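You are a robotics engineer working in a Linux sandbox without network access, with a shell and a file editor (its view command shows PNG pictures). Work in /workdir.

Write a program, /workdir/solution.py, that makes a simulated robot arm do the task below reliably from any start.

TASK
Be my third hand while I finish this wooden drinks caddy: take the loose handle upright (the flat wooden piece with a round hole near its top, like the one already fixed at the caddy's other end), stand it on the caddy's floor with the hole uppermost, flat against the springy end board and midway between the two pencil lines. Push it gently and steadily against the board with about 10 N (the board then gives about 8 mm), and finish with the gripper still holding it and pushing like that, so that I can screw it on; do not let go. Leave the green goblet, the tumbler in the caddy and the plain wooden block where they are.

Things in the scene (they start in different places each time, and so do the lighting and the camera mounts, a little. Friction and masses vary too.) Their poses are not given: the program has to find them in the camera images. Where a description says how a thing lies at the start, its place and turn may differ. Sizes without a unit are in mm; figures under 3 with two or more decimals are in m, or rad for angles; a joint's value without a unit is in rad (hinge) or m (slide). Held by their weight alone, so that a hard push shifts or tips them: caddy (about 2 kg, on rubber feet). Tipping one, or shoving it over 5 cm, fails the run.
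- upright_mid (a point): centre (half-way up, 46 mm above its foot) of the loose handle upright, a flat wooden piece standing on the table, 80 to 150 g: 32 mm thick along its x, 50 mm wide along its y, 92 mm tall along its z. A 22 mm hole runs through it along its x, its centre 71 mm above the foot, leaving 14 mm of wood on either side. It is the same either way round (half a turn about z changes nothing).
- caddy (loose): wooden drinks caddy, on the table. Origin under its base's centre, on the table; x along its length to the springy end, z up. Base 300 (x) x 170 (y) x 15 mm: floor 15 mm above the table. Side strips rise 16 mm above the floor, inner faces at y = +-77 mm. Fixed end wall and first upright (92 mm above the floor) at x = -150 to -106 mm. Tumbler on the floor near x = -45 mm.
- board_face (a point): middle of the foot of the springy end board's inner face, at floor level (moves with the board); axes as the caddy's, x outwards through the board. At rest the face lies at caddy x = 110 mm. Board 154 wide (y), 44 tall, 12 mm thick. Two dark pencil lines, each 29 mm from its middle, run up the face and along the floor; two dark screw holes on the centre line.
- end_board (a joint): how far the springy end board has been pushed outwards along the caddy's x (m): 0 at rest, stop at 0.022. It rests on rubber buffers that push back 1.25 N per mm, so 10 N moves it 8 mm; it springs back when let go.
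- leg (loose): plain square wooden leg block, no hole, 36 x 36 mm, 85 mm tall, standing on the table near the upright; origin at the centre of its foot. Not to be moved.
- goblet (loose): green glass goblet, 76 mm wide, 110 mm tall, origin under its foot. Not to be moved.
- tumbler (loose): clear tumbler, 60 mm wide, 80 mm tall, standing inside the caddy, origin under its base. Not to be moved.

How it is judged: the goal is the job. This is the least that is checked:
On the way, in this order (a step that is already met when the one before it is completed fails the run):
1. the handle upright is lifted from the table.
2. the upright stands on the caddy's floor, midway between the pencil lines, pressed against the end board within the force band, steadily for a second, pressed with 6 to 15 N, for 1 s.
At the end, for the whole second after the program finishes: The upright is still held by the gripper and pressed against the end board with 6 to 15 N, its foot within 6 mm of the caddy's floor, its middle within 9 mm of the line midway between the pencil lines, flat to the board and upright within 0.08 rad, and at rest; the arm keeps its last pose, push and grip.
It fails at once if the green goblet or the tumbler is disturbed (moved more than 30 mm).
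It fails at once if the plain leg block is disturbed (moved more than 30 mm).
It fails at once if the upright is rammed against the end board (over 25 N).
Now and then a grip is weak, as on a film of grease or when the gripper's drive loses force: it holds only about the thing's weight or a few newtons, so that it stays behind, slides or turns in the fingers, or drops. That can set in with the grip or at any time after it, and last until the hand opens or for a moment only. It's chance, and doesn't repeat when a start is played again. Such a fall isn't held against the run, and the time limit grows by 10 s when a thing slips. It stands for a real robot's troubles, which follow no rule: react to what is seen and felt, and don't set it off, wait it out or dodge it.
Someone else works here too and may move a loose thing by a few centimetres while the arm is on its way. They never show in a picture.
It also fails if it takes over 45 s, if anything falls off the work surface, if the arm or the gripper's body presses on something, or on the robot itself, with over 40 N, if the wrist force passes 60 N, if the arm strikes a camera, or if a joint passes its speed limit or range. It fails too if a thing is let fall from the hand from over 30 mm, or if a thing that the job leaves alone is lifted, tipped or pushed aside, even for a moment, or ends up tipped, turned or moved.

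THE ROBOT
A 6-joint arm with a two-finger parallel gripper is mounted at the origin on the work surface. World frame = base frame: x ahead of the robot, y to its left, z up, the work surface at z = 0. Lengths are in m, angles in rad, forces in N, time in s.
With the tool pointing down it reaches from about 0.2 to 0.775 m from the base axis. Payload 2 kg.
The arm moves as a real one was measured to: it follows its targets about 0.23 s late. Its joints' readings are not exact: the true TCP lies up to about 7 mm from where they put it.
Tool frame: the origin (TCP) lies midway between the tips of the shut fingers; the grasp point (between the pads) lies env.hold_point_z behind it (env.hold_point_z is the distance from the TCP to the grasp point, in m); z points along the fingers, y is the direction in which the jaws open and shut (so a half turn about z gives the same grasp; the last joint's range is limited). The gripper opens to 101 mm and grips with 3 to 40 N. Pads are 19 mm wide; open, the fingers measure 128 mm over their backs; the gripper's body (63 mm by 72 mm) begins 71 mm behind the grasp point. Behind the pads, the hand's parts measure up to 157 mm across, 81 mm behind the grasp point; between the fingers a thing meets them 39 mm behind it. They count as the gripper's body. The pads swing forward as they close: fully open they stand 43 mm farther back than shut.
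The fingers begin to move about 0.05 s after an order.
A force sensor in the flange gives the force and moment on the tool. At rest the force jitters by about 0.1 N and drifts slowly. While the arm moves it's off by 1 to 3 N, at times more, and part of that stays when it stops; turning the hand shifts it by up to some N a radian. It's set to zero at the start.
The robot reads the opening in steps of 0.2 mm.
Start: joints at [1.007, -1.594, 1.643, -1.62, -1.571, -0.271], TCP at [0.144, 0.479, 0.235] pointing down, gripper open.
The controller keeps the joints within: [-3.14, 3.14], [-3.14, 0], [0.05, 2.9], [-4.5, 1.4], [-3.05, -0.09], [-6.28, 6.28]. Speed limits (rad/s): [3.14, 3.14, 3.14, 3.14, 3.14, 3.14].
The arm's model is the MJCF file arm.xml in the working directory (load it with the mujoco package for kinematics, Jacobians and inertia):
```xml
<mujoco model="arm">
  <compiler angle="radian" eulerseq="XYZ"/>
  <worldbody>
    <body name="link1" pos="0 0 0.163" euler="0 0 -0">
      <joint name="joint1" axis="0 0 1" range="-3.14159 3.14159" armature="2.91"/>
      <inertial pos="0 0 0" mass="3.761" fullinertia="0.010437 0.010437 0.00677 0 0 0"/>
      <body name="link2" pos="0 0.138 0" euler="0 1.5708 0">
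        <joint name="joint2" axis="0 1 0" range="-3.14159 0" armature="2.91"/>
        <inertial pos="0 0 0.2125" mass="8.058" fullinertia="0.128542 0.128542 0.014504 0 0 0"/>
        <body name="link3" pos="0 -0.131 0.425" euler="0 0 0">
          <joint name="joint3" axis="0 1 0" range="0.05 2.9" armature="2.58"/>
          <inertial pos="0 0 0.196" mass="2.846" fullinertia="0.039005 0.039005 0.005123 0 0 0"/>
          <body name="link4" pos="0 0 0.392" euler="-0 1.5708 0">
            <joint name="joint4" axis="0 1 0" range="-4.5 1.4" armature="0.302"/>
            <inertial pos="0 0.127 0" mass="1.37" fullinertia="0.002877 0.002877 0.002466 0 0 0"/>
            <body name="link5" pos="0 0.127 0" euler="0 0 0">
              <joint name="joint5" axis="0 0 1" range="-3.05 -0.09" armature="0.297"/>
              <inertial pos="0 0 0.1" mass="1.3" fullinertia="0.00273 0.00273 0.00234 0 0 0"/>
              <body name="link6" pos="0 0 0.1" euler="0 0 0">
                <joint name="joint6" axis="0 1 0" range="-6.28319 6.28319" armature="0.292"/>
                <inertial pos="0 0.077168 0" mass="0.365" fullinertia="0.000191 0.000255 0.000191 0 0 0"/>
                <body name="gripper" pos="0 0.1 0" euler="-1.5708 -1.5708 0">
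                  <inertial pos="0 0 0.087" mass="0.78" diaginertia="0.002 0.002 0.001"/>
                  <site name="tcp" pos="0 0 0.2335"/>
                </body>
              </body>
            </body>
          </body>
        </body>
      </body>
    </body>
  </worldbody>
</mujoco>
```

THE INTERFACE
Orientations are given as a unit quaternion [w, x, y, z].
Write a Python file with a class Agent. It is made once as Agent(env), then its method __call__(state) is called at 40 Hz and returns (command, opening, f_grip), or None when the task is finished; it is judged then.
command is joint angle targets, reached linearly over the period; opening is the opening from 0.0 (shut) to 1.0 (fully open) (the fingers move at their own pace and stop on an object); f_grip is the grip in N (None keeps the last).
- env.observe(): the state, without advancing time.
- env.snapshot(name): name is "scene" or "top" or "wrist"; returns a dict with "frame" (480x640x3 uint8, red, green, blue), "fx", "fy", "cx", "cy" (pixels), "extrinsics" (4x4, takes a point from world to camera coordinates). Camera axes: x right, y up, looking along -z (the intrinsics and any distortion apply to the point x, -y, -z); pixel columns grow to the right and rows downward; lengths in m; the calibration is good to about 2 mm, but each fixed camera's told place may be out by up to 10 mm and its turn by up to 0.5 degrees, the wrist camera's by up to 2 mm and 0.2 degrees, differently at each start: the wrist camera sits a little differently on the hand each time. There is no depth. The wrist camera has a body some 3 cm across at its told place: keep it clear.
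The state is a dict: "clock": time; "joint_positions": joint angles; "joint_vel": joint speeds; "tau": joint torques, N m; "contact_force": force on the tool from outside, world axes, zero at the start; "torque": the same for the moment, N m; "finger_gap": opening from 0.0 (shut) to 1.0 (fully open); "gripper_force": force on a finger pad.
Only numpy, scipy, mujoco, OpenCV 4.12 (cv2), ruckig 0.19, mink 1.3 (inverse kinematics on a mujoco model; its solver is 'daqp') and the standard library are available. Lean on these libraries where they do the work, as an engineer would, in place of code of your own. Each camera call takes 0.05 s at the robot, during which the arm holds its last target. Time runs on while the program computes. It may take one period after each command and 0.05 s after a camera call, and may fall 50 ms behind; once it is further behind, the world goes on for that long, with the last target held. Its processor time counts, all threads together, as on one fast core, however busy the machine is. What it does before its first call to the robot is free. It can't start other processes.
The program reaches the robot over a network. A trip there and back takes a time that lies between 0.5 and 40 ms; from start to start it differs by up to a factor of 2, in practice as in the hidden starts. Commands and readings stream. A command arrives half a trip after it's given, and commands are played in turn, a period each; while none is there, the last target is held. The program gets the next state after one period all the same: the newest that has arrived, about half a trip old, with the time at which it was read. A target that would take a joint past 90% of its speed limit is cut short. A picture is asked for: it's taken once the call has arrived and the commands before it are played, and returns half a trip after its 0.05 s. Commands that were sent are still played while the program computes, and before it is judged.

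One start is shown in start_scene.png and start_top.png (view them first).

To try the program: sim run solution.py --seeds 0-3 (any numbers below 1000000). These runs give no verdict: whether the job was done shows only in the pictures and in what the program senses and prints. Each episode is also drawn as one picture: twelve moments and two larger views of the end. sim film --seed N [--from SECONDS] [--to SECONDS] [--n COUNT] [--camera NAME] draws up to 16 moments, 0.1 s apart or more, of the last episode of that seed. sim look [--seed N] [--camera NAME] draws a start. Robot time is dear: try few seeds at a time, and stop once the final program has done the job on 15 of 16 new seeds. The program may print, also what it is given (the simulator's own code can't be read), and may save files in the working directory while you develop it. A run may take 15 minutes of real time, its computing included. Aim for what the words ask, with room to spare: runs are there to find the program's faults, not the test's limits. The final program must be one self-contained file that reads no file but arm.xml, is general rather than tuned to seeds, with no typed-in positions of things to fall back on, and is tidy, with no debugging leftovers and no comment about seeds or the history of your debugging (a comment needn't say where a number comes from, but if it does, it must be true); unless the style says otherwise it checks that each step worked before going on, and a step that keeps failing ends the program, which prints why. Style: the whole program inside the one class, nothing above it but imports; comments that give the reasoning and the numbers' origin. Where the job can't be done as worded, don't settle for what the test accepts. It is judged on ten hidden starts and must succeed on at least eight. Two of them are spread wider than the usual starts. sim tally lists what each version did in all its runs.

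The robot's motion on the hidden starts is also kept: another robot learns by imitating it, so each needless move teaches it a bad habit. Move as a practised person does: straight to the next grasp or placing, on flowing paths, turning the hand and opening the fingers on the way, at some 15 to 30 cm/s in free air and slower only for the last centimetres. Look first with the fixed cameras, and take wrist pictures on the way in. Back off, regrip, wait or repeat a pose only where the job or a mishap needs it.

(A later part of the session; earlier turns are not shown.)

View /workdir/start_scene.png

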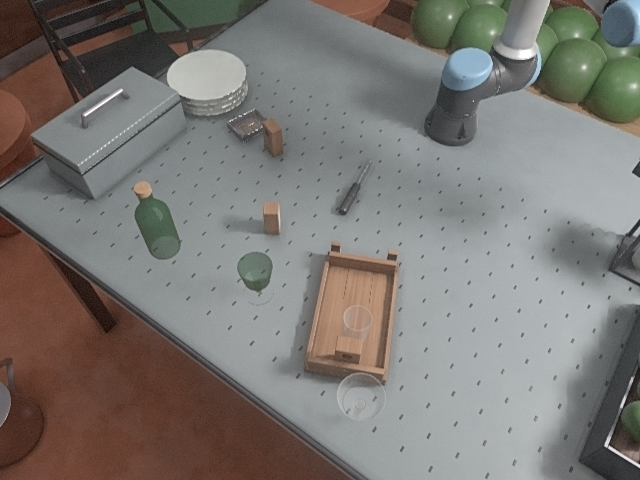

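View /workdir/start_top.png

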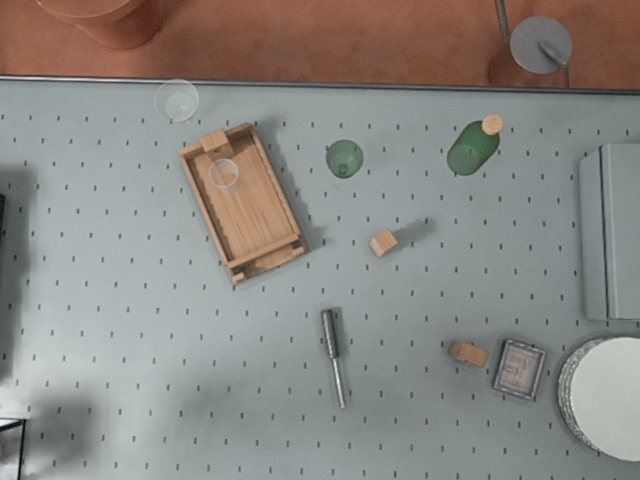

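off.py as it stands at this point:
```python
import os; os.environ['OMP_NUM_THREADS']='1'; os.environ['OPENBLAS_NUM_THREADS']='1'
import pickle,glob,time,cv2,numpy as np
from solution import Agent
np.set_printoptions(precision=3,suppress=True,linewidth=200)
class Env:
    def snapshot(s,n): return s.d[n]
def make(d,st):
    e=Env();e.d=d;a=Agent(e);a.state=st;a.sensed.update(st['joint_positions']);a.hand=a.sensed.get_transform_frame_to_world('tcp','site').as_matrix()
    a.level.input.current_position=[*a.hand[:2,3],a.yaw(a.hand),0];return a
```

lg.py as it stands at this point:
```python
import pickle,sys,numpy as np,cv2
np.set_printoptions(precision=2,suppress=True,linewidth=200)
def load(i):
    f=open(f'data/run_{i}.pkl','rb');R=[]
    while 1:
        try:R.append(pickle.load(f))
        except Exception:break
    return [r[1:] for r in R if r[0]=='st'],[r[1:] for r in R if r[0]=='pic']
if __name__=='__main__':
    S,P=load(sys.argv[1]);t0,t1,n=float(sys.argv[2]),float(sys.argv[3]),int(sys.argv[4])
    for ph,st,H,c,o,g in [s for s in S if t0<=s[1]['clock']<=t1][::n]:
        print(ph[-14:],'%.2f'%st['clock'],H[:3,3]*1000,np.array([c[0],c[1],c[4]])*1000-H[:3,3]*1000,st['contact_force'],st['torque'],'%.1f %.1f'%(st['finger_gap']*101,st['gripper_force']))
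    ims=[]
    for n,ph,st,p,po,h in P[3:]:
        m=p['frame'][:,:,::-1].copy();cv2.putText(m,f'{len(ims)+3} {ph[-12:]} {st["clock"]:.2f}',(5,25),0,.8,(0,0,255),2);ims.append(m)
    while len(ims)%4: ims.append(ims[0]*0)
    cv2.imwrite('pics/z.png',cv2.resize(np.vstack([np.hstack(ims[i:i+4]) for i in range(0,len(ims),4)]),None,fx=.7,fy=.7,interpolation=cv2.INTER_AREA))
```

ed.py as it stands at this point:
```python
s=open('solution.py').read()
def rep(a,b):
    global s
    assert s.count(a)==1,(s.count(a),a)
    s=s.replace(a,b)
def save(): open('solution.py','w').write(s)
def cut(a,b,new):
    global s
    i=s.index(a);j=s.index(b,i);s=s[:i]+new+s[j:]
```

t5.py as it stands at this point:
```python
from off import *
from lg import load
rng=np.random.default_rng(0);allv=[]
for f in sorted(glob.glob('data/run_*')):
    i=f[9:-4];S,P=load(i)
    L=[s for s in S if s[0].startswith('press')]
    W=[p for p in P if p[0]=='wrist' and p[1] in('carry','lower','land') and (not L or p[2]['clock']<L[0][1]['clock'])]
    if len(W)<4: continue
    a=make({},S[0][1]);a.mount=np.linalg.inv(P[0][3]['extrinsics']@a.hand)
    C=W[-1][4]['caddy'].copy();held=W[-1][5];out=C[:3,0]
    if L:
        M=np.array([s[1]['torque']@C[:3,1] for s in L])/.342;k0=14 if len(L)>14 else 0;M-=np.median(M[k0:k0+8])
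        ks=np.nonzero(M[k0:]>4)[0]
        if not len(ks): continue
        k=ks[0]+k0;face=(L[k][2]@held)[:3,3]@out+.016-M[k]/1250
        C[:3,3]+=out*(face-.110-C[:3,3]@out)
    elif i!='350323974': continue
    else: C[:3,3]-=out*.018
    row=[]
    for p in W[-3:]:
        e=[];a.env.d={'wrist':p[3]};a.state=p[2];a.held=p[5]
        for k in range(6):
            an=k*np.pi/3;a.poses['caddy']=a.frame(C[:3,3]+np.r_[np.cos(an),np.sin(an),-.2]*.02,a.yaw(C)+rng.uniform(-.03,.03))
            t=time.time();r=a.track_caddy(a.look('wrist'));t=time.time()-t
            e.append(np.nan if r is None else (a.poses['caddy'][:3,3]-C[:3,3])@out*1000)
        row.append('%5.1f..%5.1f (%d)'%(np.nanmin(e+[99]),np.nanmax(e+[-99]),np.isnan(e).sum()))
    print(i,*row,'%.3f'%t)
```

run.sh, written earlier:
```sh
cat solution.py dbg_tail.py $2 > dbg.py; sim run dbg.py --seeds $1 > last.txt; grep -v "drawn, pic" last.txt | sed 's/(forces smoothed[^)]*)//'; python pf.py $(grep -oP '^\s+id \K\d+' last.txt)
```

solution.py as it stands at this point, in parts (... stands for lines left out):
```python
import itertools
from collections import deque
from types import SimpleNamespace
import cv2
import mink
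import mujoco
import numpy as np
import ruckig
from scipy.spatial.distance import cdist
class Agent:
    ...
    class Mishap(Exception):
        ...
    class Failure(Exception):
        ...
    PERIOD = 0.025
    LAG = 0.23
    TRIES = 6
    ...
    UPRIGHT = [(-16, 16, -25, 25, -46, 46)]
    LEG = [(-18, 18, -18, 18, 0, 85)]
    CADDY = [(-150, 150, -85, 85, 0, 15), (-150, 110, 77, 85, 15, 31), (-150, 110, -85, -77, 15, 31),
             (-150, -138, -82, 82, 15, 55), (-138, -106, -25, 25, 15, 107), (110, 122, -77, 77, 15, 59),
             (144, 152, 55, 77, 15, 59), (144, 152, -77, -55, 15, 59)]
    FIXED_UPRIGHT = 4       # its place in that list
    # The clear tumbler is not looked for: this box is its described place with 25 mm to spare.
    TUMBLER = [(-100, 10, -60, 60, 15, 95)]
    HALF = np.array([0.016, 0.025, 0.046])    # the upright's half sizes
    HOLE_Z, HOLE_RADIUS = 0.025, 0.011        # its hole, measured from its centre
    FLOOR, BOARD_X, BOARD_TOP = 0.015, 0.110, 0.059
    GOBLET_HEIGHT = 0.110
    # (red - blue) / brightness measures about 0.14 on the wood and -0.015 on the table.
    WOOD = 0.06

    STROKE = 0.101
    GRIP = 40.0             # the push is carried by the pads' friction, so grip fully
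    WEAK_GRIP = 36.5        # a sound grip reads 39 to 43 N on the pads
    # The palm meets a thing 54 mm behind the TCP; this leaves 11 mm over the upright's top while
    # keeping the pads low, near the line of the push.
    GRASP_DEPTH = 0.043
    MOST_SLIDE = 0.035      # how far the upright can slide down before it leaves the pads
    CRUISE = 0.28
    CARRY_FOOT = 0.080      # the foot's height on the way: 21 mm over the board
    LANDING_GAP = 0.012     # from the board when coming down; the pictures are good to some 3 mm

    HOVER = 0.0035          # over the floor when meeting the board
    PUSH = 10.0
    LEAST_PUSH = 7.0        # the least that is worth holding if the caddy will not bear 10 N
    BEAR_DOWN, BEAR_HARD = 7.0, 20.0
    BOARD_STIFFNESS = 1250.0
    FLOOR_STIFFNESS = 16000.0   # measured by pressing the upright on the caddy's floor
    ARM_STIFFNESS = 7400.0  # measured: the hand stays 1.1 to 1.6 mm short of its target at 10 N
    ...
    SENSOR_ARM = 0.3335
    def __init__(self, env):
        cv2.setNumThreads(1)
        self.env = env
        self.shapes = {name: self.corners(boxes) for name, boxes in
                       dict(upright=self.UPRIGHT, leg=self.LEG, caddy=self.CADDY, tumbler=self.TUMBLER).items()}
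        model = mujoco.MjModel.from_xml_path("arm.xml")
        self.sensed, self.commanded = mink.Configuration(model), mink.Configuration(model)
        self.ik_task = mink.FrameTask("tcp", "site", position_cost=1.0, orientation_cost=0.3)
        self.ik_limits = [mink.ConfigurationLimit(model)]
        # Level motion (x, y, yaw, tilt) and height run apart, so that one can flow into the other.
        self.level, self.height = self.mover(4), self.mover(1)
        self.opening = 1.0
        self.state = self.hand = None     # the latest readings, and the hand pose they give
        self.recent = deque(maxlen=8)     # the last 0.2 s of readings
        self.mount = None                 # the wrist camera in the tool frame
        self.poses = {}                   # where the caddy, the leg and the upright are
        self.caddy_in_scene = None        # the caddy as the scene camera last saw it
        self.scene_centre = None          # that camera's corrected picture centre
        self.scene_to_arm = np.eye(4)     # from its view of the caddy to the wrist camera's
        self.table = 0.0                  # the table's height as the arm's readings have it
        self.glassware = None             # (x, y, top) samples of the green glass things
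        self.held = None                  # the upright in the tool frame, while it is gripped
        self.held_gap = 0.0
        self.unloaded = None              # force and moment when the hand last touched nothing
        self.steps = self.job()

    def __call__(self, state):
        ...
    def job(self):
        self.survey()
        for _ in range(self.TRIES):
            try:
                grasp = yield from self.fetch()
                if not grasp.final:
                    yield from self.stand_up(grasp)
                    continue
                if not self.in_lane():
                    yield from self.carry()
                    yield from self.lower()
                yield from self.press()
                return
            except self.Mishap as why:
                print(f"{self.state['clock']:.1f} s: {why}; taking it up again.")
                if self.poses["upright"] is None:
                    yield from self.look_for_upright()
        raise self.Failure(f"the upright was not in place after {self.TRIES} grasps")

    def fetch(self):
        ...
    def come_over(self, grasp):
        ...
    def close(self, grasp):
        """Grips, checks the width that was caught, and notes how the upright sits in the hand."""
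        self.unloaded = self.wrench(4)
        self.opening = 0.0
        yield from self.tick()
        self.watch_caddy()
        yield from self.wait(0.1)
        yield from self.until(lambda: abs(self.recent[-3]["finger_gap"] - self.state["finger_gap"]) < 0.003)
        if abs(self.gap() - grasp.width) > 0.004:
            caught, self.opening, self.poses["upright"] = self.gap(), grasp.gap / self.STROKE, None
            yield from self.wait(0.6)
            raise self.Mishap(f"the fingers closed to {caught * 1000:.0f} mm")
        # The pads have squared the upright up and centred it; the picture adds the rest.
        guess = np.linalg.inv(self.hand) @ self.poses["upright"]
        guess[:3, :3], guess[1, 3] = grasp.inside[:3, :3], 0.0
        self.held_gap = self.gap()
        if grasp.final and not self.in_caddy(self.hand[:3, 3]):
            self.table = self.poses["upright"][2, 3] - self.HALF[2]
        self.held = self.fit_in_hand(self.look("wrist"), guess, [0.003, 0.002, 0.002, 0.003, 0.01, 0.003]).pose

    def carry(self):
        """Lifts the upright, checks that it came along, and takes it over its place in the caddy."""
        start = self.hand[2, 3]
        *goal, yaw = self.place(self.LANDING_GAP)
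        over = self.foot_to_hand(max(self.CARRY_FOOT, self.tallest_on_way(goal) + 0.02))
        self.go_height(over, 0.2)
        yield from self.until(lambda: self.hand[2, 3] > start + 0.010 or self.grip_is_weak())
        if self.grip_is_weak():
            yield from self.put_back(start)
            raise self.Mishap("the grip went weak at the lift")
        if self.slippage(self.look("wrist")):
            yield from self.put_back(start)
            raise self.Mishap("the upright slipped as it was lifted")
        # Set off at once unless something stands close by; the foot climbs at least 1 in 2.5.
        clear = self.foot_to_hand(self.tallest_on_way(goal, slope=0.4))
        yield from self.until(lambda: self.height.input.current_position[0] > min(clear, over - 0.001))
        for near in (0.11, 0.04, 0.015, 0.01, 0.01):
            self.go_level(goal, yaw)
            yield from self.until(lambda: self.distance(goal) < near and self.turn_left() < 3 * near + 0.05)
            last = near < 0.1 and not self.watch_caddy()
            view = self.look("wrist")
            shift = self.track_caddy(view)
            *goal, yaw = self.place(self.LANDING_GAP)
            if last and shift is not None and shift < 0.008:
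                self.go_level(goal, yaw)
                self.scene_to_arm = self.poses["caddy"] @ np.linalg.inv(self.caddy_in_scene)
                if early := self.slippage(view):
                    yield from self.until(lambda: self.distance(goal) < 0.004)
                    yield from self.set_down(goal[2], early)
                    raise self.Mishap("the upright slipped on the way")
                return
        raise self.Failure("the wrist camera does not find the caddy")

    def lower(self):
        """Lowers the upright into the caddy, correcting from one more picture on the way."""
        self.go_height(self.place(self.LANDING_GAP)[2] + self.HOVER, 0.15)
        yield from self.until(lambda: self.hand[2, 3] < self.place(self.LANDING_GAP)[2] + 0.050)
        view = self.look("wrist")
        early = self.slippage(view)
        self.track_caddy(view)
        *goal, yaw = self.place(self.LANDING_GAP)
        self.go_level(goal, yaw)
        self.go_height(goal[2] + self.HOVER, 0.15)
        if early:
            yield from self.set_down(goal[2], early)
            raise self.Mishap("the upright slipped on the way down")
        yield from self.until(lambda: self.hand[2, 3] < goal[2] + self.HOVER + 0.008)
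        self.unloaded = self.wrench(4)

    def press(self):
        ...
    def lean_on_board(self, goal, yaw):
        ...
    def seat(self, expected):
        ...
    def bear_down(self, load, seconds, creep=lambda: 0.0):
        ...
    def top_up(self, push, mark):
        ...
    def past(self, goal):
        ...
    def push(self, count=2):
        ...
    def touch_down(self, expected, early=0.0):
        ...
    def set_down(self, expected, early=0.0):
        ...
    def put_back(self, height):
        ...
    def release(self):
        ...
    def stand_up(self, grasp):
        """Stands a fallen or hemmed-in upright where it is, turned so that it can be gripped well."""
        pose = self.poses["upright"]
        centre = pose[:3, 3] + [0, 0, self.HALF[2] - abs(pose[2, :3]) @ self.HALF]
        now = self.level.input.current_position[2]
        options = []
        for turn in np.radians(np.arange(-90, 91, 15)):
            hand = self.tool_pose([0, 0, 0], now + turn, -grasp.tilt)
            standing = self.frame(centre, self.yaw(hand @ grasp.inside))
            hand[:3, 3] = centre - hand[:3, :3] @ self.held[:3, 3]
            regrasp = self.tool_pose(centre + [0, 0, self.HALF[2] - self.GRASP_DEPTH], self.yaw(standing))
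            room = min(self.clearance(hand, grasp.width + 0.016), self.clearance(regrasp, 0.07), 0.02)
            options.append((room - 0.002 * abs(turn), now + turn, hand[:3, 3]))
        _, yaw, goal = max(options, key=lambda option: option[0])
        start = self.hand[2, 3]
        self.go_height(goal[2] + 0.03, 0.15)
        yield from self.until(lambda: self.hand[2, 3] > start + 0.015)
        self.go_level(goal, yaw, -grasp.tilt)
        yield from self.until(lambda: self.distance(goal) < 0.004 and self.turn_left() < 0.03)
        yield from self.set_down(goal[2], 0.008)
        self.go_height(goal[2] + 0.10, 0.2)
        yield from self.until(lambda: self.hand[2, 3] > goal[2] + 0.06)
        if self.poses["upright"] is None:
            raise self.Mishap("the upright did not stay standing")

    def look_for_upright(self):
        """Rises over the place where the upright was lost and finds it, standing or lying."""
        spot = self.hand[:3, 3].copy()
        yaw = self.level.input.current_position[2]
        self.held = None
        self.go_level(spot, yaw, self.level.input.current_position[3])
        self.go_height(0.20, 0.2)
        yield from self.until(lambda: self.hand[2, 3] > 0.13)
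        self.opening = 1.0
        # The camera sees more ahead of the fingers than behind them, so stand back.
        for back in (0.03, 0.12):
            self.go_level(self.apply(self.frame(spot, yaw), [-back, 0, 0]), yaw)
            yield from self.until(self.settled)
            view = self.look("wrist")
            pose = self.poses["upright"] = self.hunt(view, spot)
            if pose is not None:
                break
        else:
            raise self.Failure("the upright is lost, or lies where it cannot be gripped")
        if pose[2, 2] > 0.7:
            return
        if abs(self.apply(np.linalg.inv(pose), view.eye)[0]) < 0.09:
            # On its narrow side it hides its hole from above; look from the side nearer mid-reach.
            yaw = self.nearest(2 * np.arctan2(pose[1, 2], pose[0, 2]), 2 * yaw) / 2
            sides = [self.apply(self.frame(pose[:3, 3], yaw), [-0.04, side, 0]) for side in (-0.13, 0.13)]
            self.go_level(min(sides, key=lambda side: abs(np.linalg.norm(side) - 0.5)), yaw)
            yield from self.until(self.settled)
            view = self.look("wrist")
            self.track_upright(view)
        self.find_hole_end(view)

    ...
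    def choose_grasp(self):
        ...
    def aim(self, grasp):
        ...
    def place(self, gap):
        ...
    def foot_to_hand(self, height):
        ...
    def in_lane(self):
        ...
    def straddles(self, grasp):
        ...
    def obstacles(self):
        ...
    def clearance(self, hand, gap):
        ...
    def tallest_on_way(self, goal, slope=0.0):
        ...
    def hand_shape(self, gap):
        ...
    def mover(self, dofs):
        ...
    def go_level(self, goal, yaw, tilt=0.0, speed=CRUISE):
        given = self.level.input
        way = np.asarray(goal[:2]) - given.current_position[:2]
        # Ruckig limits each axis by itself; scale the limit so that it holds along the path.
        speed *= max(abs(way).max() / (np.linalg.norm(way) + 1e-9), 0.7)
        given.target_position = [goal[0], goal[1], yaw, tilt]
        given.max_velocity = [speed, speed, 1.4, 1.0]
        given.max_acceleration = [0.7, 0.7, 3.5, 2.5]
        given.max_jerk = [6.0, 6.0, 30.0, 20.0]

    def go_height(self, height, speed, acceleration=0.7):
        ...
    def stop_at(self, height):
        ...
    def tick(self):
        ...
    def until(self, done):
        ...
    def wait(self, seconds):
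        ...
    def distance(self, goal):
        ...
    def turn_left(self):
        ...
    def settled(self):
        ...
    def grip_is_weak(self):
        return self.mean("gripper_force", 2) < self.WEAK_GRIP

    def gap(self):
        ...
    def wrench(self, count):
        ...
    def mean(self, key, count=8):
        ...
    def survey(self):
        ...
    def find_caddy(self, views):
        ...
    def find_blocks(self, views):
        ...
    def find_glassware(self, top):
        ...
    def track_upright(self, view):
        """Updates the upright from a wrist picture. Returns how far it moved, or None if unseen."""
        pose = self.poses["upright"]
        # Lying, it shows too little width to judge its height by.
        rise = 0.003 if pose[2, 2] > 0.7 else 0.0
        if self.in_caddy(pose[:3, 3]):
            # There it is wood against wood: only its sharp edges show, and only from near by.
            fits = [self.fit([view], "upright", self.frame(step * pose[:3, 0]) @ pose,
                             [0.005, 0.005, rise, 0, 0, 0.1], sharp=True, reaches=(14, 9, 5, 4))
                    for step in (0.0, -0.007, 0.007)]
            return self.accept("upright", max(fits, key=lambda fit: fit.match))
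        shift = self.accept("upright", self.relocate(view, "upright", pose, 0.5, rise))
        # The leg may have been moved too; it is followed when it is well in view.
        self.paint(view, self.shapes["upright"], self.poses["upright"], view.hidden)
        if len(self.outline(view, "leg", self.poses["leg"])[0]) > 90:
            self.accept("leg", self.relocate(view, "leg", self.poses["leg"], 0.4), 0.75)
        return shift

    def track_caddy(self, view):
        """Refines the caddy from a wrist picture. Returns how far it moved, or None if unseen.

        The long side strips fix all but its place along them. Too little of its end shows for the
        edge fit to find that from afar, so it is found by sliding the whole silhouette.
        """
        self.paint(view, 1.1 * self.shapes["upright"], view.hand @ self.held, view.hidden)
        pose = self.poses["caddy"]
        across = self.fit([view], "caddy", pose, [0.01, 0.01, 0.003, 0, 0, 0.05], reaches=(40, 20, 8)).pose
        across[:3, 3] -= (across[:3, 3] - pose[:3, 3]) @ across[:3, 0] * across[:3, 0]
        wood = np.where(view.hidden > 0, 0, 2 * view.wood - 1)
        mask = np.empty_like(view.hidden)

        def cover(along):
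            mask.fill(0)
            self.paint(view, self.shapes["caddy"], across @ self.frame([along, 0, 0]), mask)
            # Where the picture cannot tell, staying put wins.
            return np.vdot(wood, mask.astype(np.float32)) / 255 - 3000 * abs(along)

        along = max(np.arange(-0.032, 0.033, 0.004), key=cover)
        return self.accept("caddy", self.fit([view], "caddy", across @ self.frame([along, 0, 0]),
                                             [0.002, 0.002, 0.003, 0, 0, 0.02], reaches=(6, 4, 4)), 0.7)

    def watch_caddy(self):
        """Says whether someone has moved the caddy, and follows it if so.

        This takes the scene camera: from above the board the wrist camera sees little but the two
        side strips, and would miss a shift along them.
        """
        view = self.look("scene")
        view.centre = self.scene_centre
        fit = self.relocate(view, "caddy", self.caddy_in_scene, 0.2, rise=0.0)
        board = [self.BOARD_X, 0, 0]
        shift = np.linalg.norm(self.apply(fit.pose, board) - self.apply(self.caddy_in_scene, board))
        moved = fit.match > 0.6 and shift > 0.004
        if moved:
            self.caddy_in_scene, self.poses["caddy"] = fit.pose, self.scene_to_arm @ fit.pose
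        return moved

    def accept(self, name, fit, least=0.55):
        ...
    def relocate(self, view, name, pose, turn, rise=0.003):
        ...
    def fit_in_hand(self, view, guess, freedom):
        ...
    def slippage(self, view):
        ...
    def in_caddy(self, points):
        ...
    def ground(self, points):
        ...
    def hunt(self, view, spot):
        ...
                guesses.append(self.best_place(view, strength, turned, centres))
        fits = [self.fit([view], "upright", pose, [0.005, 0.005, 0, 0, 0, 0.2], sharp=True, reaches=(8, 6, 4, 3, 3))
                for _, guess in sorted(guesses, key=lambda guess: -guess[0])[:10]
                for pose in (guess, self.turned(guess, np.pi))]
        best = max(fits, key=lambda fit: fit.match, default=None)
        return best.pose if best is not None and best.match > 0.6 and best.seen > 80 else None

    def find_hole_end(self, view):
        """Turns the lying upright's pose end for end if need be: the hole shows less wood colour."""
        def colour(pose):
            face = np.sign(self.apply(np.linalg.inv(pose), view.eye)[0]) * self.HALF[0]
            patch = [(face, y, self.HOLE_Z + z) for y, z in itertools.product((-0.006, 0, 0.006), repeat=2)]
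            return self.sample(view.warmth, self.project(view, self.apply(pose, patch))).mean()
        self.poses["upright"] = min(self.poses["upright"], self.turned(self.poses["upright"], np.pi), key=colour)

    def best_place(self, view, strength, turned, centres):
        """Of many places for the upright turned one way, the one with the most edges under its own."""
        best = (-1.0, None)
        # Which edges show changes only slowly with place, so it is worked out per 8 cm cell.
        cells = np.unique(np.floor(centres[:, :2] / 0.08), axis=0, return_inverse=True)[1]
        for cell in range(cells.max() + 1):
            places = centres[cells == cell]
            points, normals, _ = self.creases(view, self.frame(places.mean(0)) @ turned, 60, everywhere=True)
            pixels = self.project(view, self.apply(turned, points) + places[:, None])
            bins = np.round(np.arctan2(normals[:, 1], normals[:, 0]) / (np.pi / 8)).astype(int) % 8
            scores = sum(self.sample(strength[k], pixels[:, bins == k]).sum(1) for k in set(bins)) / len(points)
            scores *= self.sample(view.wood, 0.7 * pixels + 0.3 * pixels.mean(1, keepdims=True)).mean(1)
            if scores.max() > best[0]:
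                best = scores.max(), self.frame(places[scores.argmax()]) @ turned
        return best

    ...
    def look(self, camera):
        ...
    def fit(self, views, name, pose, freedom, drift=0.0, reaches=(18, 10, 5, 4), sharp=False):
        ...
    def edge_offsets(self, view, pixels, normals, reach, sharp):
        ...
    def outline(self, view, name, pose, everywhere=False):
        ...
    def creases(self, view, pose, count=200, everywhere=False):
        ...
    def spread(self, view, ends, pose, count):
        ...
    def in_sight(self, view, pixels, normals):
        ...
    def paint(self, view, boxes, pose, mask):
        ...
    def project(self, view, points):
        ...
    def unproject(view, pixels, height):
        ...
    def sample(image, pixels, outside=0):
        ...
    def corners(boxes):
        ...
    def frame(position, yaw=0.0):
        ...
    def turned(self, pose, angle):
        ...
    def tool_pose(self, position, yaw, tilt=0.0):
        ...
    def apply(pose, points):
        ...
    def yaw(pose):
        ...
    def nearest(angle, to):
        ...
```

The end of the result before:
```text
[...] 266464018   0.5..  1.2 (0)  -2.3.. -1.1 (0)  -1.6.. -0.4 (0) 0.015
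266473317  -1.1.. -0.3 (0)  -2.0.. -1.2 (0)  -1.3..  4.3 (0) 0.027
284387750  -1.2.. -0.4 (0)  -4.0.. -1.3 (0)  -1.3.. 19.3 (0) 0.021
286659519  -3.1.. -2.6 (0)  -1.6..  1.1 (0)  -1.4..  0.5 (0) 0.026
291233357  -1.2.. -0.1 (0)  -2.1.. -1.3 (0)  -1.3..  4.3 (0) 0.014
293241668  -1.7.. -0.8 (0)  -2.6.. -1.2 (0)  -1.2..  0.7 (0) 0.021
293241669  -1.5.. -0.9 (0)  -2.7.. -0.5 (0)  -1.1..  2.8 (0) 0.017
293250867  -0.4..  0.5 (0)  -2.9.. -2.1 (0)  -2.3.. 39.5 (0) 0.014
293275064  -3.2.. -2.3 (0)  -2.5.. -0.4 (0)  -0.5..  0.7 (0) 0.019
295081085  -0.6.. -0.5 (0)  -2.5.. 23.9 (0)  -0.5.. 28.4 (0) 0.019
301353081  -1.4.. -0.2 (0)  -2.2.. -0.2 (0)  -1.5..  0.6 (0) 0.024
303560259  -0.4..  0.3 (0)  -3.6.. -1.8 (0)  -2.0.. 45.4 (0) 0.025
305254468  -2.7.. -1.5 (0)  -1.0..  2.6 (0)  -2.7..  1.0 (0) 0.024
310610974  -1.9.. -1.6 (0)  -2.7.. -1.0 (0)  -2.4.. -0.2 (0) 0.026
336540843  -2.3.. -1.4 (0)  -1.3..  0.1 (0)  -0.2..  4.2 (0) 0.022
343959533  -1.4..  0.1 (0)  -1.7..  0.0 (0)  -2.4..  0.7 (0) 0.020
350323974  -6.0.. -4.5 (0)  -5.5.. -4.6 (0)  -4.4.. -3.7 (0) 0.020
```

```bash
cd /workdir; cat > t6.py <<'E'
from off import *
from lg import load
ims=[]
for i,j in (('295081085',-2),('303560259',-1)):
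    S,P=load(i);W=[p for p in P if p[0]=='wrist' and p[1] in('carry','lower','land')]
    a=make({},S[0][1]);a.mount=np.linalg.inv(P[0][3]['extrinsics']@a.hand);C=W[-1][4]['caddy'];p=W[j];a.env.d={'wrist':p[3]};a.state=p[2];a.held=p[5]
    v=a.look('wrist');a.paint(v,1.1*a.shapes['upright'],v.hand@a.held,v.hidden)
    wood=np.where(v.hidden>0,0,2*v.wood-1)
    print([int(np.vdot(wood,a.paint(v,a.shapes['caddy'],C@a.frame([x,0,0]),np.zeros_like(v.hidden))/255)) for x in np.arange(-.02,.05,.004)])
    for x in (0,.03):
        m=a.paint(v,a.shapes['caddy'],C@a.frame([x,0,0]),np.zeros_like(v.hidden))>0
        im=v.rgb[:,:,::-1].copy();im[(wood>0)&~m]=(0,0,255);im[(wood<0)&m]=(255,0,0);im[v.hidden>0]//=2;ims.append(im)
cv2.imwrite('pics/z.png',np.vstack([np.hstack(ims[:2]),np.hstack(ims[2:])]))
E
python t6.py
```

View /workdir/pics/z.png

```text
[51042, 51289, 51560, 52076, 52373, 52647, 52316, 51959, 51972, 51862, 52117, 52206, 52269, 52176, 52081, 51879, 51810, 51965]
[65736, 65789, 65898, 66005, 66140, 66288, 66193, 66115, 66105, 66122, 66136, 66187, 66079, 66112, 66164, 66228, 66265, 66174]
```

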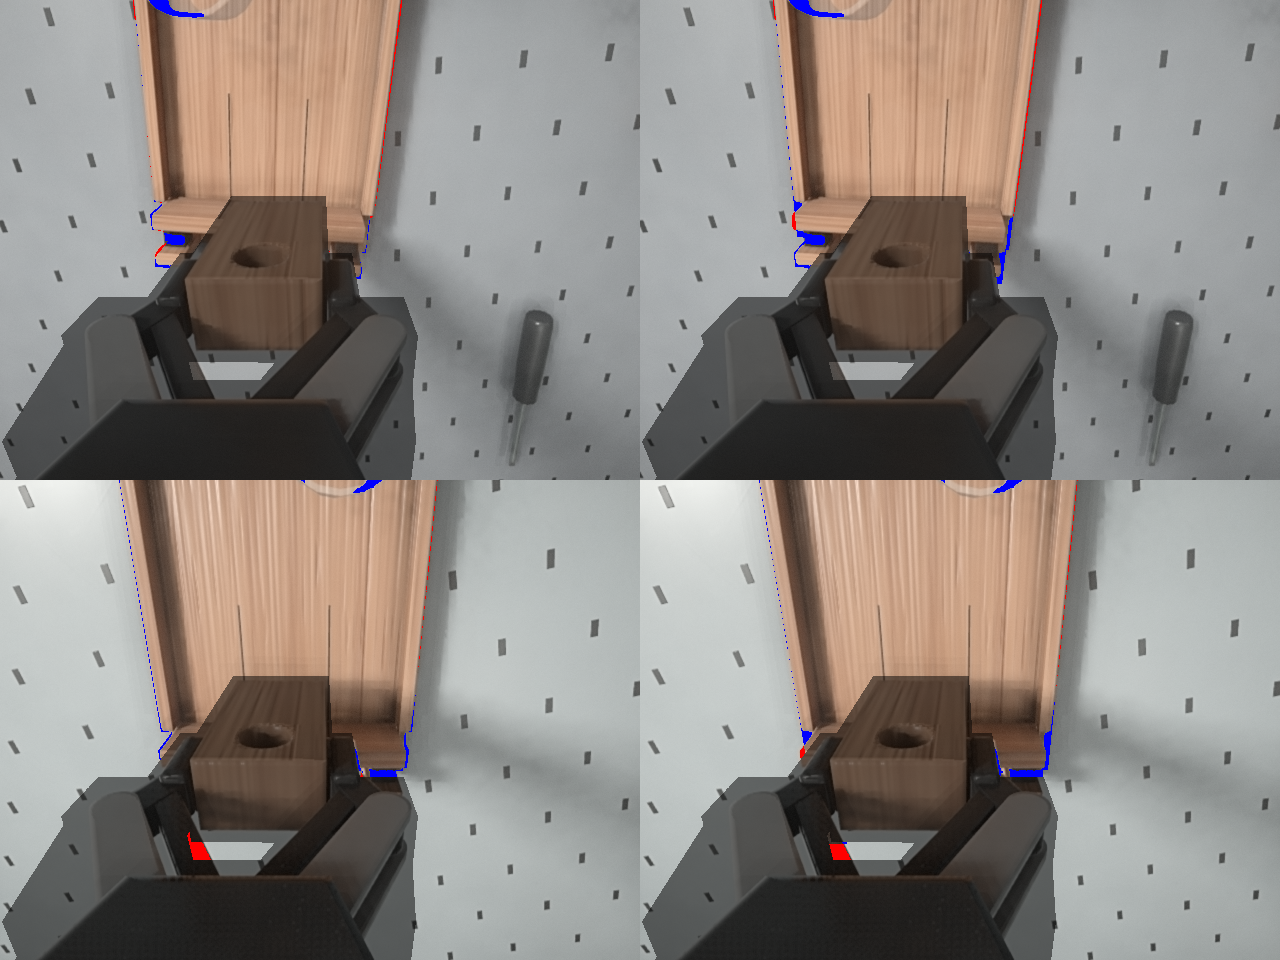

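```bash
cd /workdir; cat > t7.py <<'E'
from off import *
from lg import load
rows=[]
for f in sorted(glob.glob('data/run_*'))[::2]:
    S,P=load(f[9:-4]);W=[p for p in P if p[0]=='wrist' and p[1] in('carry','lower','land')]
    if len(W)<4: continue
    a=make({},S[0][1]);a.mount=np.linalg.inv(P[0][3]['extrinsics']@a.hand);r=[]
    for p in W[-3:]:
        a.env.d={'wrist':p[3]};a.state=p[2];a.held=p[5];v=a.look('wrist');a.poses['caddy']=W[-1][4]['caddy'];a.track_caddy(v);C=a.poses['caddy']
        x,y=np.meshgrid(np.arange(-.02,.09,.0005),np.arange(-.04,.04,.0005))
        r.append(a.sample(v.grey,a.project(v,a.apply(C,np.stack([x,y,0*x+.015],-1)))))
    rows.append(np.hstack(r))
rows=rows[:15];im=np.hstack([np.vstack(rows[k:k+5]) for k in(0,5,10)])
for k in range(9): im[::8,k*220+110]=255
cv2.imwrite('pics/z.png',im)
E
python t7.py
```

View /workdir/pics/z.png

```text
[ WARN:0@1.883] global loadsave.cpp:1063 imwrite_ Unsupported depth image for selected encoder is fallbacked to CV_8U.
```

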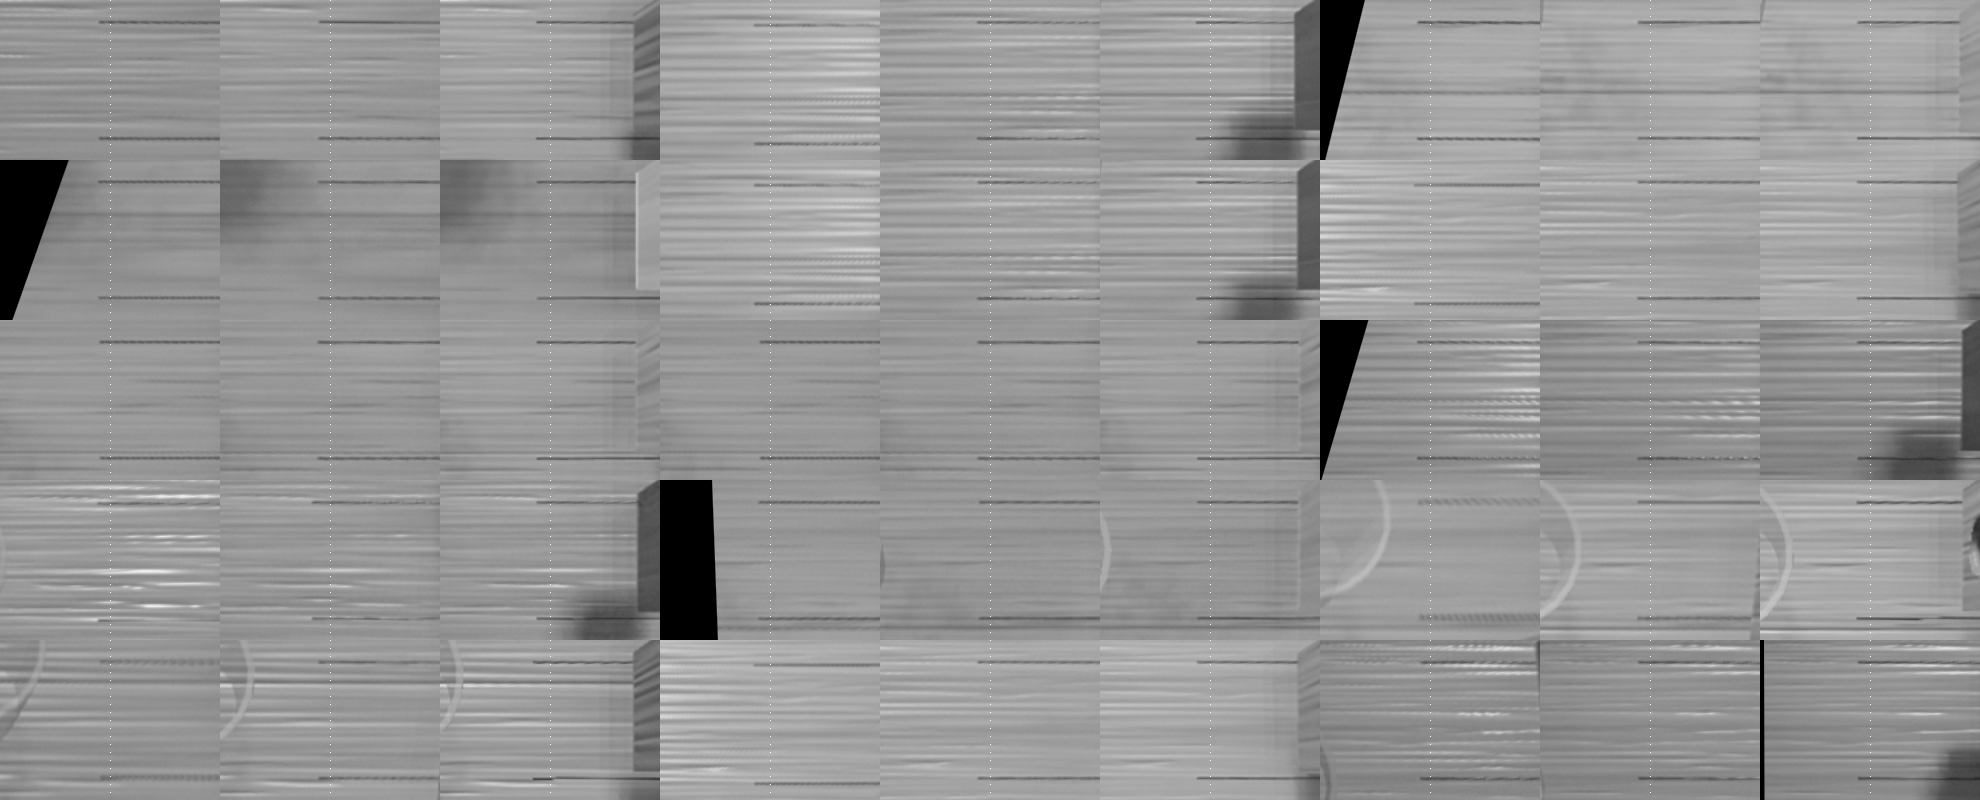

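```bash
cd /workdir; python - <<'E'
from ed import *
rep('''        edge fit to find that from afar, so it is found by sliding the whole silhouette.
''','''        edge fit to find that from afar, so the model is slid along to where its whole silhouette
        and the ends of the pencil lines agree best.
''')
cut("        def cover(along):","        return self.accept(\"caddy\", self.fit([view], \"caddy\", across @",'''        def cover(along):
            mask.fill(0)
            self.paint(view, self.shapes["caddy"], across @ self.frame([along, 0, 0]), mask)
            return np.vdot(wood, mask.astype(np.float32)) / 255

        # Scores are in pixels of silhouette; clear line ends are worth 2000. In doubt, stay put.
        slides = np.arange(-0.032, 0.033, 0.004)
        scores = np.array([cover(along) for along in slides]) + 4000 * self.line_ends(view, across, slides)
        along = slides[np.argmax(scores - 3000 * abs(slides))]
''')
rep('''    def watch_caddy(''','''    def line_ends(self, view, caddy, slides):
        """For each slide of the caddy, how much darker the pencil lines get where they should begin."""
        x, y = np.meshgrid(np.arange(-0.045, 0.0451, 0.001), np.arange(-0.007, 0.0071, 0.0005))
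        darkness = 0.0
        for side in (-self.LINE_Y, self.LINE_Y):
            floor = np.stack([x + self.LINE_END, y + side, np.full_like(x, self.FLOOR)], -1)
            pixels = self.project(view, self.apply(caddy, floor))
            grey = self.sample(view.grey, pixels) + 1
            # Measured against the wood beside it, a thin line stands out in light and shade alike.
            beside = cv2.morphologyEx(grey, cv2.MORPH_CLOSE, np.ones((9, 1), np.uint8))
            darkness = darkness + (1 - grey / beside) * (self.sample(view.hidden, pixels, outside=255) == 0)
        onset = cv2.filter2D(darkness, -1, np.sign(np.arange(-12.0, 13.0))[None] / 12)
        return np.interp(slides, x[0], onset[4:-4].max(0))

    def watch_caddy(''')
rep('''    GOBLET_HEIGHT =''','''    LINE_Y, LINE_END = 0.029, 0.030           # the pencil lines; their end was measured in pictures
    GOBLET_HEIGHT =''')
rep('''    LANDING_GAP = 0.012     # from the board when coming down; the pictures are good to some 3 mm
''','''    # The upright's distance from the board while passing its top edge, and on reaching the floor.
    PASSING_GAP, LANDING_GAP = 0.020, 0.010
''')
import ed
i=ed.s.index('    def carry');j=ed.s.index('        view = self.look("wrist")\n        early')
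ed.s=ed.s[:i]+ed.s[i:j].replace('LANDING_GAP','PASSING_GAP')+ed.s[j:]
rep("< self.place(self.PASSING_GAP)[2] + 0.050)","< self.place(self.PASSING_GAP)[2] + 0.045)")
cut('    def find_hole_end','    def best_place','''    def hole_is_up(self, view, pose):
        """Whether the hole is at the end where a pose has it. Plain wood shows no rim."""
        face = np.sign(self.apply(np.linalg.inv(pose), view.eye)[0]) * self.HALF[0]
        y, z = np.meshgrid(np.arange(-0.014, 0.0141, 0.001), np.arange(-0.016, 0.0161, 0.001))
        rims = []
        for centre in (self.HOLE_Z, -self.HOLE_Z):
            patch = np.stack([np.full_like(y, face), y, z + centre], -1)
            grey = self.sample(view.grey, self.project(view, self.apply(pose, patch)))
            # The grain runs along the upright, so only the hole changes the shade in that direction.
            rims.append(np.mean(grey.std(0) / (grey.mean(0) + 10)))
        return rims[0] > rims[1]

''')
rep('''        self.find_hole_end(view)
''','''        if not self.hole_is_up(view, self.poses["upright"]):
            self.poses["upright"] = self.turned(self.poses["upright"], np.pi)
''')
save()
E
python t5.py
cat > t8.py <<'E'
from off import *
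from lg import load
import inspect,textwrap
src=textwrap.dedent(inspect.getsource(Agent.hole_is_up)).replace('rims[0] > rims[1]','np.array(rims)');exec(src)
out=[]
for f in sorted(glob.glob('data/run_*')):
    S,P=load(f[9:-4]);a=make({},S[0][1]);a.mount=np.linalg.inv(P[0][3]['extrinsics']@a.hand)
    for k,p in enumerate(P[:-1]):
        if p[0]!='wrist' or k<3: continue
        a.env.d={'wrist':p[3]};a.state=p[2];nx=P[k+1]
        if p[1]=='look_for_upright' and nx[4]['upright'] is not None:
            v=a.look('wrist');U=nx[4]['upright'];print(f,k,U[:3,2].round(1),a.apply(np.linalg.inv(U),v.eye)[0].round(2),hole_is_up(a,v,U))
        if p[1].endswith('close') and nx[5] is not None and abs(nx[5][0,0])>.9 and abs(nx[5][2,2])>.9:
            v=a.look('wrist');r=hole_is_up(a,v,v.hand@nx[5]);out.append(r[0]/r[1])
print(np.sort(out))
E
python t8.py
```

```text
227683259  -4.2.. -3.7 (0)  -4.5.. -3.6 (0)  -3.5.. -2.6 (0) 0.029
227694855  -3.0.. -2.3 (0)  -2.3.. -1.2 (0)  -3.0.. -0.8 (0) 0.024
227696058  -0.2..  0.5 (0)  -1.9..  0.0 (0)  -0.8..  0.3 (0) 0.022
227709156  -2.8.. -0.7 (0)  -2.9.. -1.8 (0)  -1.8..  0.0 (0) 0.021
246319606  -3.1.. -2.6 (0)  -1.9.. -0.9 (0)  -1.3.. -0.1 (0) 0.016
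246319607  -2.9.. -0.9 (0)  -2.3..  0.1 (0)  -2.1..  0.5 (0) 0.019
246319608  -0.9.. -0.5 (0)  -1.9.. -1.0 (0)  -1.8.. -0.4 (0) 0.017
246335005  -2.3.. -1.6 (0)  -2.7.. -1.1 (0)  -2.2.. -0.2 (0) 0.020
248653866  -2.7.. -1.7 (0)  -1.9.. -0.9 (0)  -1.1.. -0.1 (0) 0.022
248662969  -1.8.. -0.5 (0)  -3.4.. -1.4 (0)  -1.4.. -0.4 (0) 0.021
249780954   0.5..  1.3 (0)  -3.1.. -1.4 (0)  -2.1.. -0.5 (0) 0.024
251387497  -2.4.. -0.2 (0)  -2.9.. -2.0 (0)  -2.1.. -1.1 (0) 0.016
266464018   0.5..  1.2 (0)  -2.3.. -1.5 (0)  -2.5.. -0.9 (0) 0.025
266473317  -1.7.. -0.7 (0)  -3.4.. -1.4 (0)  -2.0.. -0.7 (0) 0.030
284387750  -1.4.. -0.5 (0)  -3.8.. -1.3 (0)  -3.7.. -1.1 (0) 0.018
286659519  -3.1.. -2.6 (0)  -3.3.. -1.2 (0)  -2.1.. -0.4 (0) 0.013
291233357  -1.5.. -0.4 (0)  -3.4.. -1.5 (0)  -3.2.. -1.0 (0) 0.020
293241668  -1.7.. -0.8 (0)  -2.6.. -1.5 (0)  -2.0..  0.0 (0) 0.022
293241669  -1.5.. -0.9 (0)  -2.7.. -0.5 (0)  -2.7.. -1.0 (0) 0.029
293250867  -0.5..  0.2 (0)  -3.5.. -2.2 (0)  -2.7.. -1.2 (0) 0.015
293275064  -3.2.. -2.3 (0)  -2.5.. -0.7 (0)  -1.7..  0.1 (0) 0.018
295081085  -1.1.. -0.5 (0)  -2.5.. -0.7 (0)  -2.2.. -0.3 (0) 0.014
301353081  -1.4.. -0.2 (0)  -3.3.. -1.7 (0)  -2.0.. -0.8 (0) 0.014
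303560259  -0.7.. -0.1 (0)  -3.6.. -2.2 (0)  -2.5.. -1.2 (0) 0.013
305254468  -2.0.. -0.0 (0)  -1.0.. -0.3 (0)  -2.7.. -0.3 (0) 0.016
310610974  -1.9.. -1.6 (0)  -2.7.. -1.0 (0)  -2.4.. -0.3 (0) 0.015
336540843  -2.3.. -1.4 (0)  -1.7.. -0.3 (0)  -0.7..  0.4 (0) 0.016
343959533  -1.1..  0.1 (0)  -3.0.. -1.4 (0)  -2.5.. -0.9 (0) 0.022
350323974  -6.3.. -5.1 (0)  -5.5.. -4.6 (0)  -5.1.. -4.2 (0) 0.014
data/run_310610974.pkl 8 [-0.4 -0.9  0. ] -0.36 [0.36 0.01]
data/run_313664753.pkl 8 [-1.  -0.3  0. ] 0.02 [0.07 0.06]
data/run_315828314.pkl 10 [-0.4 -0.9 -0. ] 0.02 [0.07 0.07]
data/run_315828314.pkl 15 [-0.4 -0.9  0. ] 0.02 [0.03 0.05]
data/run_336540843.pkl 8 [-1.  -0.3 -0. ] 0.02 [0.06 0.05]
data/run_336540843.pkl 9 [-1.  -0.3 -0. ] -0.11 [0.02 0.13]
data/run_336540843.pkl 15 [ 1.   0.3 -0. ] -0.02 [0.03 0.03]
data/run_336540843.pkl 16 [-1.  -0.3  0. ] -0.11 [0.02 0.14]
data/run_343959533.pkl 14 [-0.3 -1.  -0. ] 0.02 [0.06 0.04]
data/run_343959533.pkl 15 [ 0.3  1.  -0. ] -0.1 [0.02 0.19]
data/run_343959533.pkl 22 [-0.  0.  1.] -0.02 [0.03 0.03]
[0.06 0.15 2.39 2.41 2.42 2.45 2.46 2.59 2.59 2.6  2.62 2.62 2.67 2.75 2.84 2.86 2.88 3.03 3.21 3.26 3.47 3.78 3.99 4.04 4.05 4.27 4.32 4.45 4.53 4.67 4.76 4.79 4.99 5.05 5.17 5.2  5.34 5.34 5.35
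 5.38 5.38 5.39 5.44 5.44 5.47 5.56 5.65 5.97 6.52]
```

```bash
cd /workdir; python - <<'E'
from ed import *
rep('''        self.held = self.fit_in_hand(self.look("wrist"), guess, [0.003, 0.002, 0.002, 0.003, 0.01, 0.003]).pose
''','''        self.held_force = min(self.state["gripper_force"], self.GRIP + 1)
        view = self.look("wrist")
        self.held = self.fit_in_hand(view, guess, [0.003, 0.002, 0.002, 0.003, 0.01, 0.003]).pose
        if self.was_lost and grasp.final and not self.hole_is_up(view, view.hand @ self.held):
            raise self.Failure("the upright has come to stand on its head")
''')
rep("        self.held_gap = 0.0\n","        self.held_gap = self.held_force = 0.0\n        self.was_lost = False             # once it has been, it may be any way up\n")
rep('''        self.held = None
        self.go_level(spot''','''        self.held, self.was_lost = None, True
        self.go_level(spot''')
rep('''    WEAK_GRIP = 36.5        # a sound grip reads 39 to 43 N on the pads
''','')
rep('''        return self.mean("gripper_force", 2) < self.WEAK_GRIP''','''        """A sound grip was measured to read 39 to 43 N and to stay within 5% of its first value."""
        return self.mean("gripper_force", 2) < max(0.89 * self.held_force, 0.75 * self.GRIP)''')
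rep('''        given.max_velocity = [speed, speed, 1.4, 1.0]
''','''        # A leaning hand can bring the wrist near the base, where the joints turn much faster.
        pace = 0.7 if max(abs(tilt), abs(given.current_position[3])) > 0.1 else 1.0
        given.max_velocity = [pace * speed, pace * speed, pace * 1.4, 1.0]
''')
rep("now + turn, hand[:3, 3]))","now + turn, hand[:3, 3], standing))")
rep("_, yaw, goal = max(options","_, yaw, goal, standing = max(options")
rep('''        self.go_height(goal[2] + 0.10, 0.2)
        yield from self.until(lambda: self.hand[2, 3] > goal[2] + 0.06)
        if self.poses["upright"] is None:
            raise self.Mishap("the upright did not stay standing")
''','''        # The leaning camera may not make it out; the next approach checks it from above.
        if self.poses["upright"] is None:
            self.poses["upright"] = standing
        self.go_height(goal[2] + 0.10, 0.2)
        yield from self.until(lambda: self.hand[2, 3] > goal[2] + 0.06)
''')
rep('''        shift = self.accept("upright", self.relocate(view, "upright", pose, 0.5, rise))
''','''        fit = self.relocate(view, "upright", pose, 0.5, rise)
        # Nothing can stand within 34 mm of the leg's centre: such a fit has caught the leg itself.
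        if np.linalg.norm(fit.pose[:2, 3] - self.poses["leg"][:2, 3]) < 0.034:
            return None
        shift = self.accept("upright", fit)
''')
save()
E
sh run.sh 21 inj_caddy.py; sh run.sh 22 inj_drop.py; sh run.sh 23 inj_side.py
```

```text
seed 21: ran (17.22 s, 0.07 s of it while the program computed)
  peaks : {'wrist_N': 13.03, 'joint_speed': 0.24}
  printed:
    id 375293806
    9.1 s: the grip did not carry the push; taking it up again.
    Holding the upright against the board with 9.7 N.
     (room 18 gap 72 yaw -0.96 tilt 0.00 True) come_over@0.0 [u m0.93 n94 d15 z48.9] [l m0.95 n151 d14 z0.1] [u m0.82 n151 d1 z50.7] [l m0.80 n129 d2 z-1.5] fetch@3.7 [u m0.95 n151 d1 z50.3] close@4.8 <h m0.79 0.3,0.7,-0.3 r0.005> carry@5.1 <h m0.78 0.2,0.0,-0.1 r0.008> [c m0.77 n115 d17 z1.1] [c m0.87 n109 d2 z5.9] <h m0.79 0.1,-0.0,-0.2 r0.000> lower@7.2 <h m0.80 0.1,-0.0,-0.1 r-0.006> [c m0.94 n82 d1 z5.5] touch_down@8.4 TOUCH+4.8 release@8.6 [u m0.77 n189 d6 z65.0] (room 25 gap 72 yaw -0.39 tilt 0.00 True) fetch@9.1 close@9.7 <h m0.76 0.5,0.5,-0.4 r0.000> press@10.0 lean_on_board@10.5 seat@12.8 bear_down@14.3 press@14.9 <h m0.78 0.1,0.0,0.1 r0.002> @15.6
1 run
seed 22: ran (12.86 s, 0.38 s of it while the program computed)
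  peaks : {'wrist_N': 4.04, 'joint_speed': 0.48}
  printed:
    id 378196140
    7.6 s: the upright slipped out of the fingers; taking it up again.
    Giving up: there is no room for the fingers round the upright.
     (room 50 gap 72 yaw -0.97 tilt 0.00 True) come_over@0.0 [u m0.98 n124 d14 z48.9] [u m0.71 n151 d1 z49.0] [l m0.71 n75 d-1 z0.1] fetch@3.7 [u m0.95 n151 d0 z49.5] [l m0.70 n149 d-1 z0.9] close@4.8 <h m0.71 0.0,0.6,0.4 r0.017> carry@5.2 <h m0.69 -0.2,0.0,0.0 r0.001> [c m0.87 n82 d9 z-3.8] look_for_upright@7.6 HUNT 0.70s [0.569 0.157 0.036] z-axis [-0.14  0.99  0.  ] [u m0.51 n201 d-1 z36.2] @11.2
1 run
seed 23: ran (22.77 s, 0.23 s of it while the program computed)
  peaks : {'wrist_N': 13.58, 'joint_speed': 0.79}; upsets: ['upright was moved 27 mm at 3.1 s']
  printed:
    id 380226625
    7.6 s: STAGED topple; taking it up again.
    Giving up: the arm does not reach its goal.
     (room 12 gap 54 yaw 0.22 tilt 0.00 False) come_over@0.0 [u m0.92 n151 d29 z47.5] [l m0.91 n151 d5 z-1.3] (room 23 gap 54 yaw 0.19 tilt 0.00 False) [u m0.74 n151 d3 z48.9] [l m0.64 n120 d-1 z-1.8] fetch@4.0 [u m0.59 n151 d1 z48.8] close@5.2 <h m0.71 1.3,0.1,-1.6 r-0.003> fetch@5.5 look_for_upright@7.6 HUNT 0.21s [ 0.664 -0.246  0.025] z-axis [ 0.99  0.17 -0.  ] [u m0.83 n151 d3 z25.0] [l m0.94 n141 d2 z-2.6] (room 2 gap 44 yaw 0.17 tilt -0.79 False) come_over@11.3 [u m0.80 n151 d3 z25.0] [l m0.93 n120 d3 z1.0] [u m0.65 n151 d2 z25.0] [l m0.95 n129 d1 z2.0] fetch@12.6 [u m0.44 n151 d-1 z25.0] [l m0.86 n106 d1 z3.8] @21.2
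1 run
```

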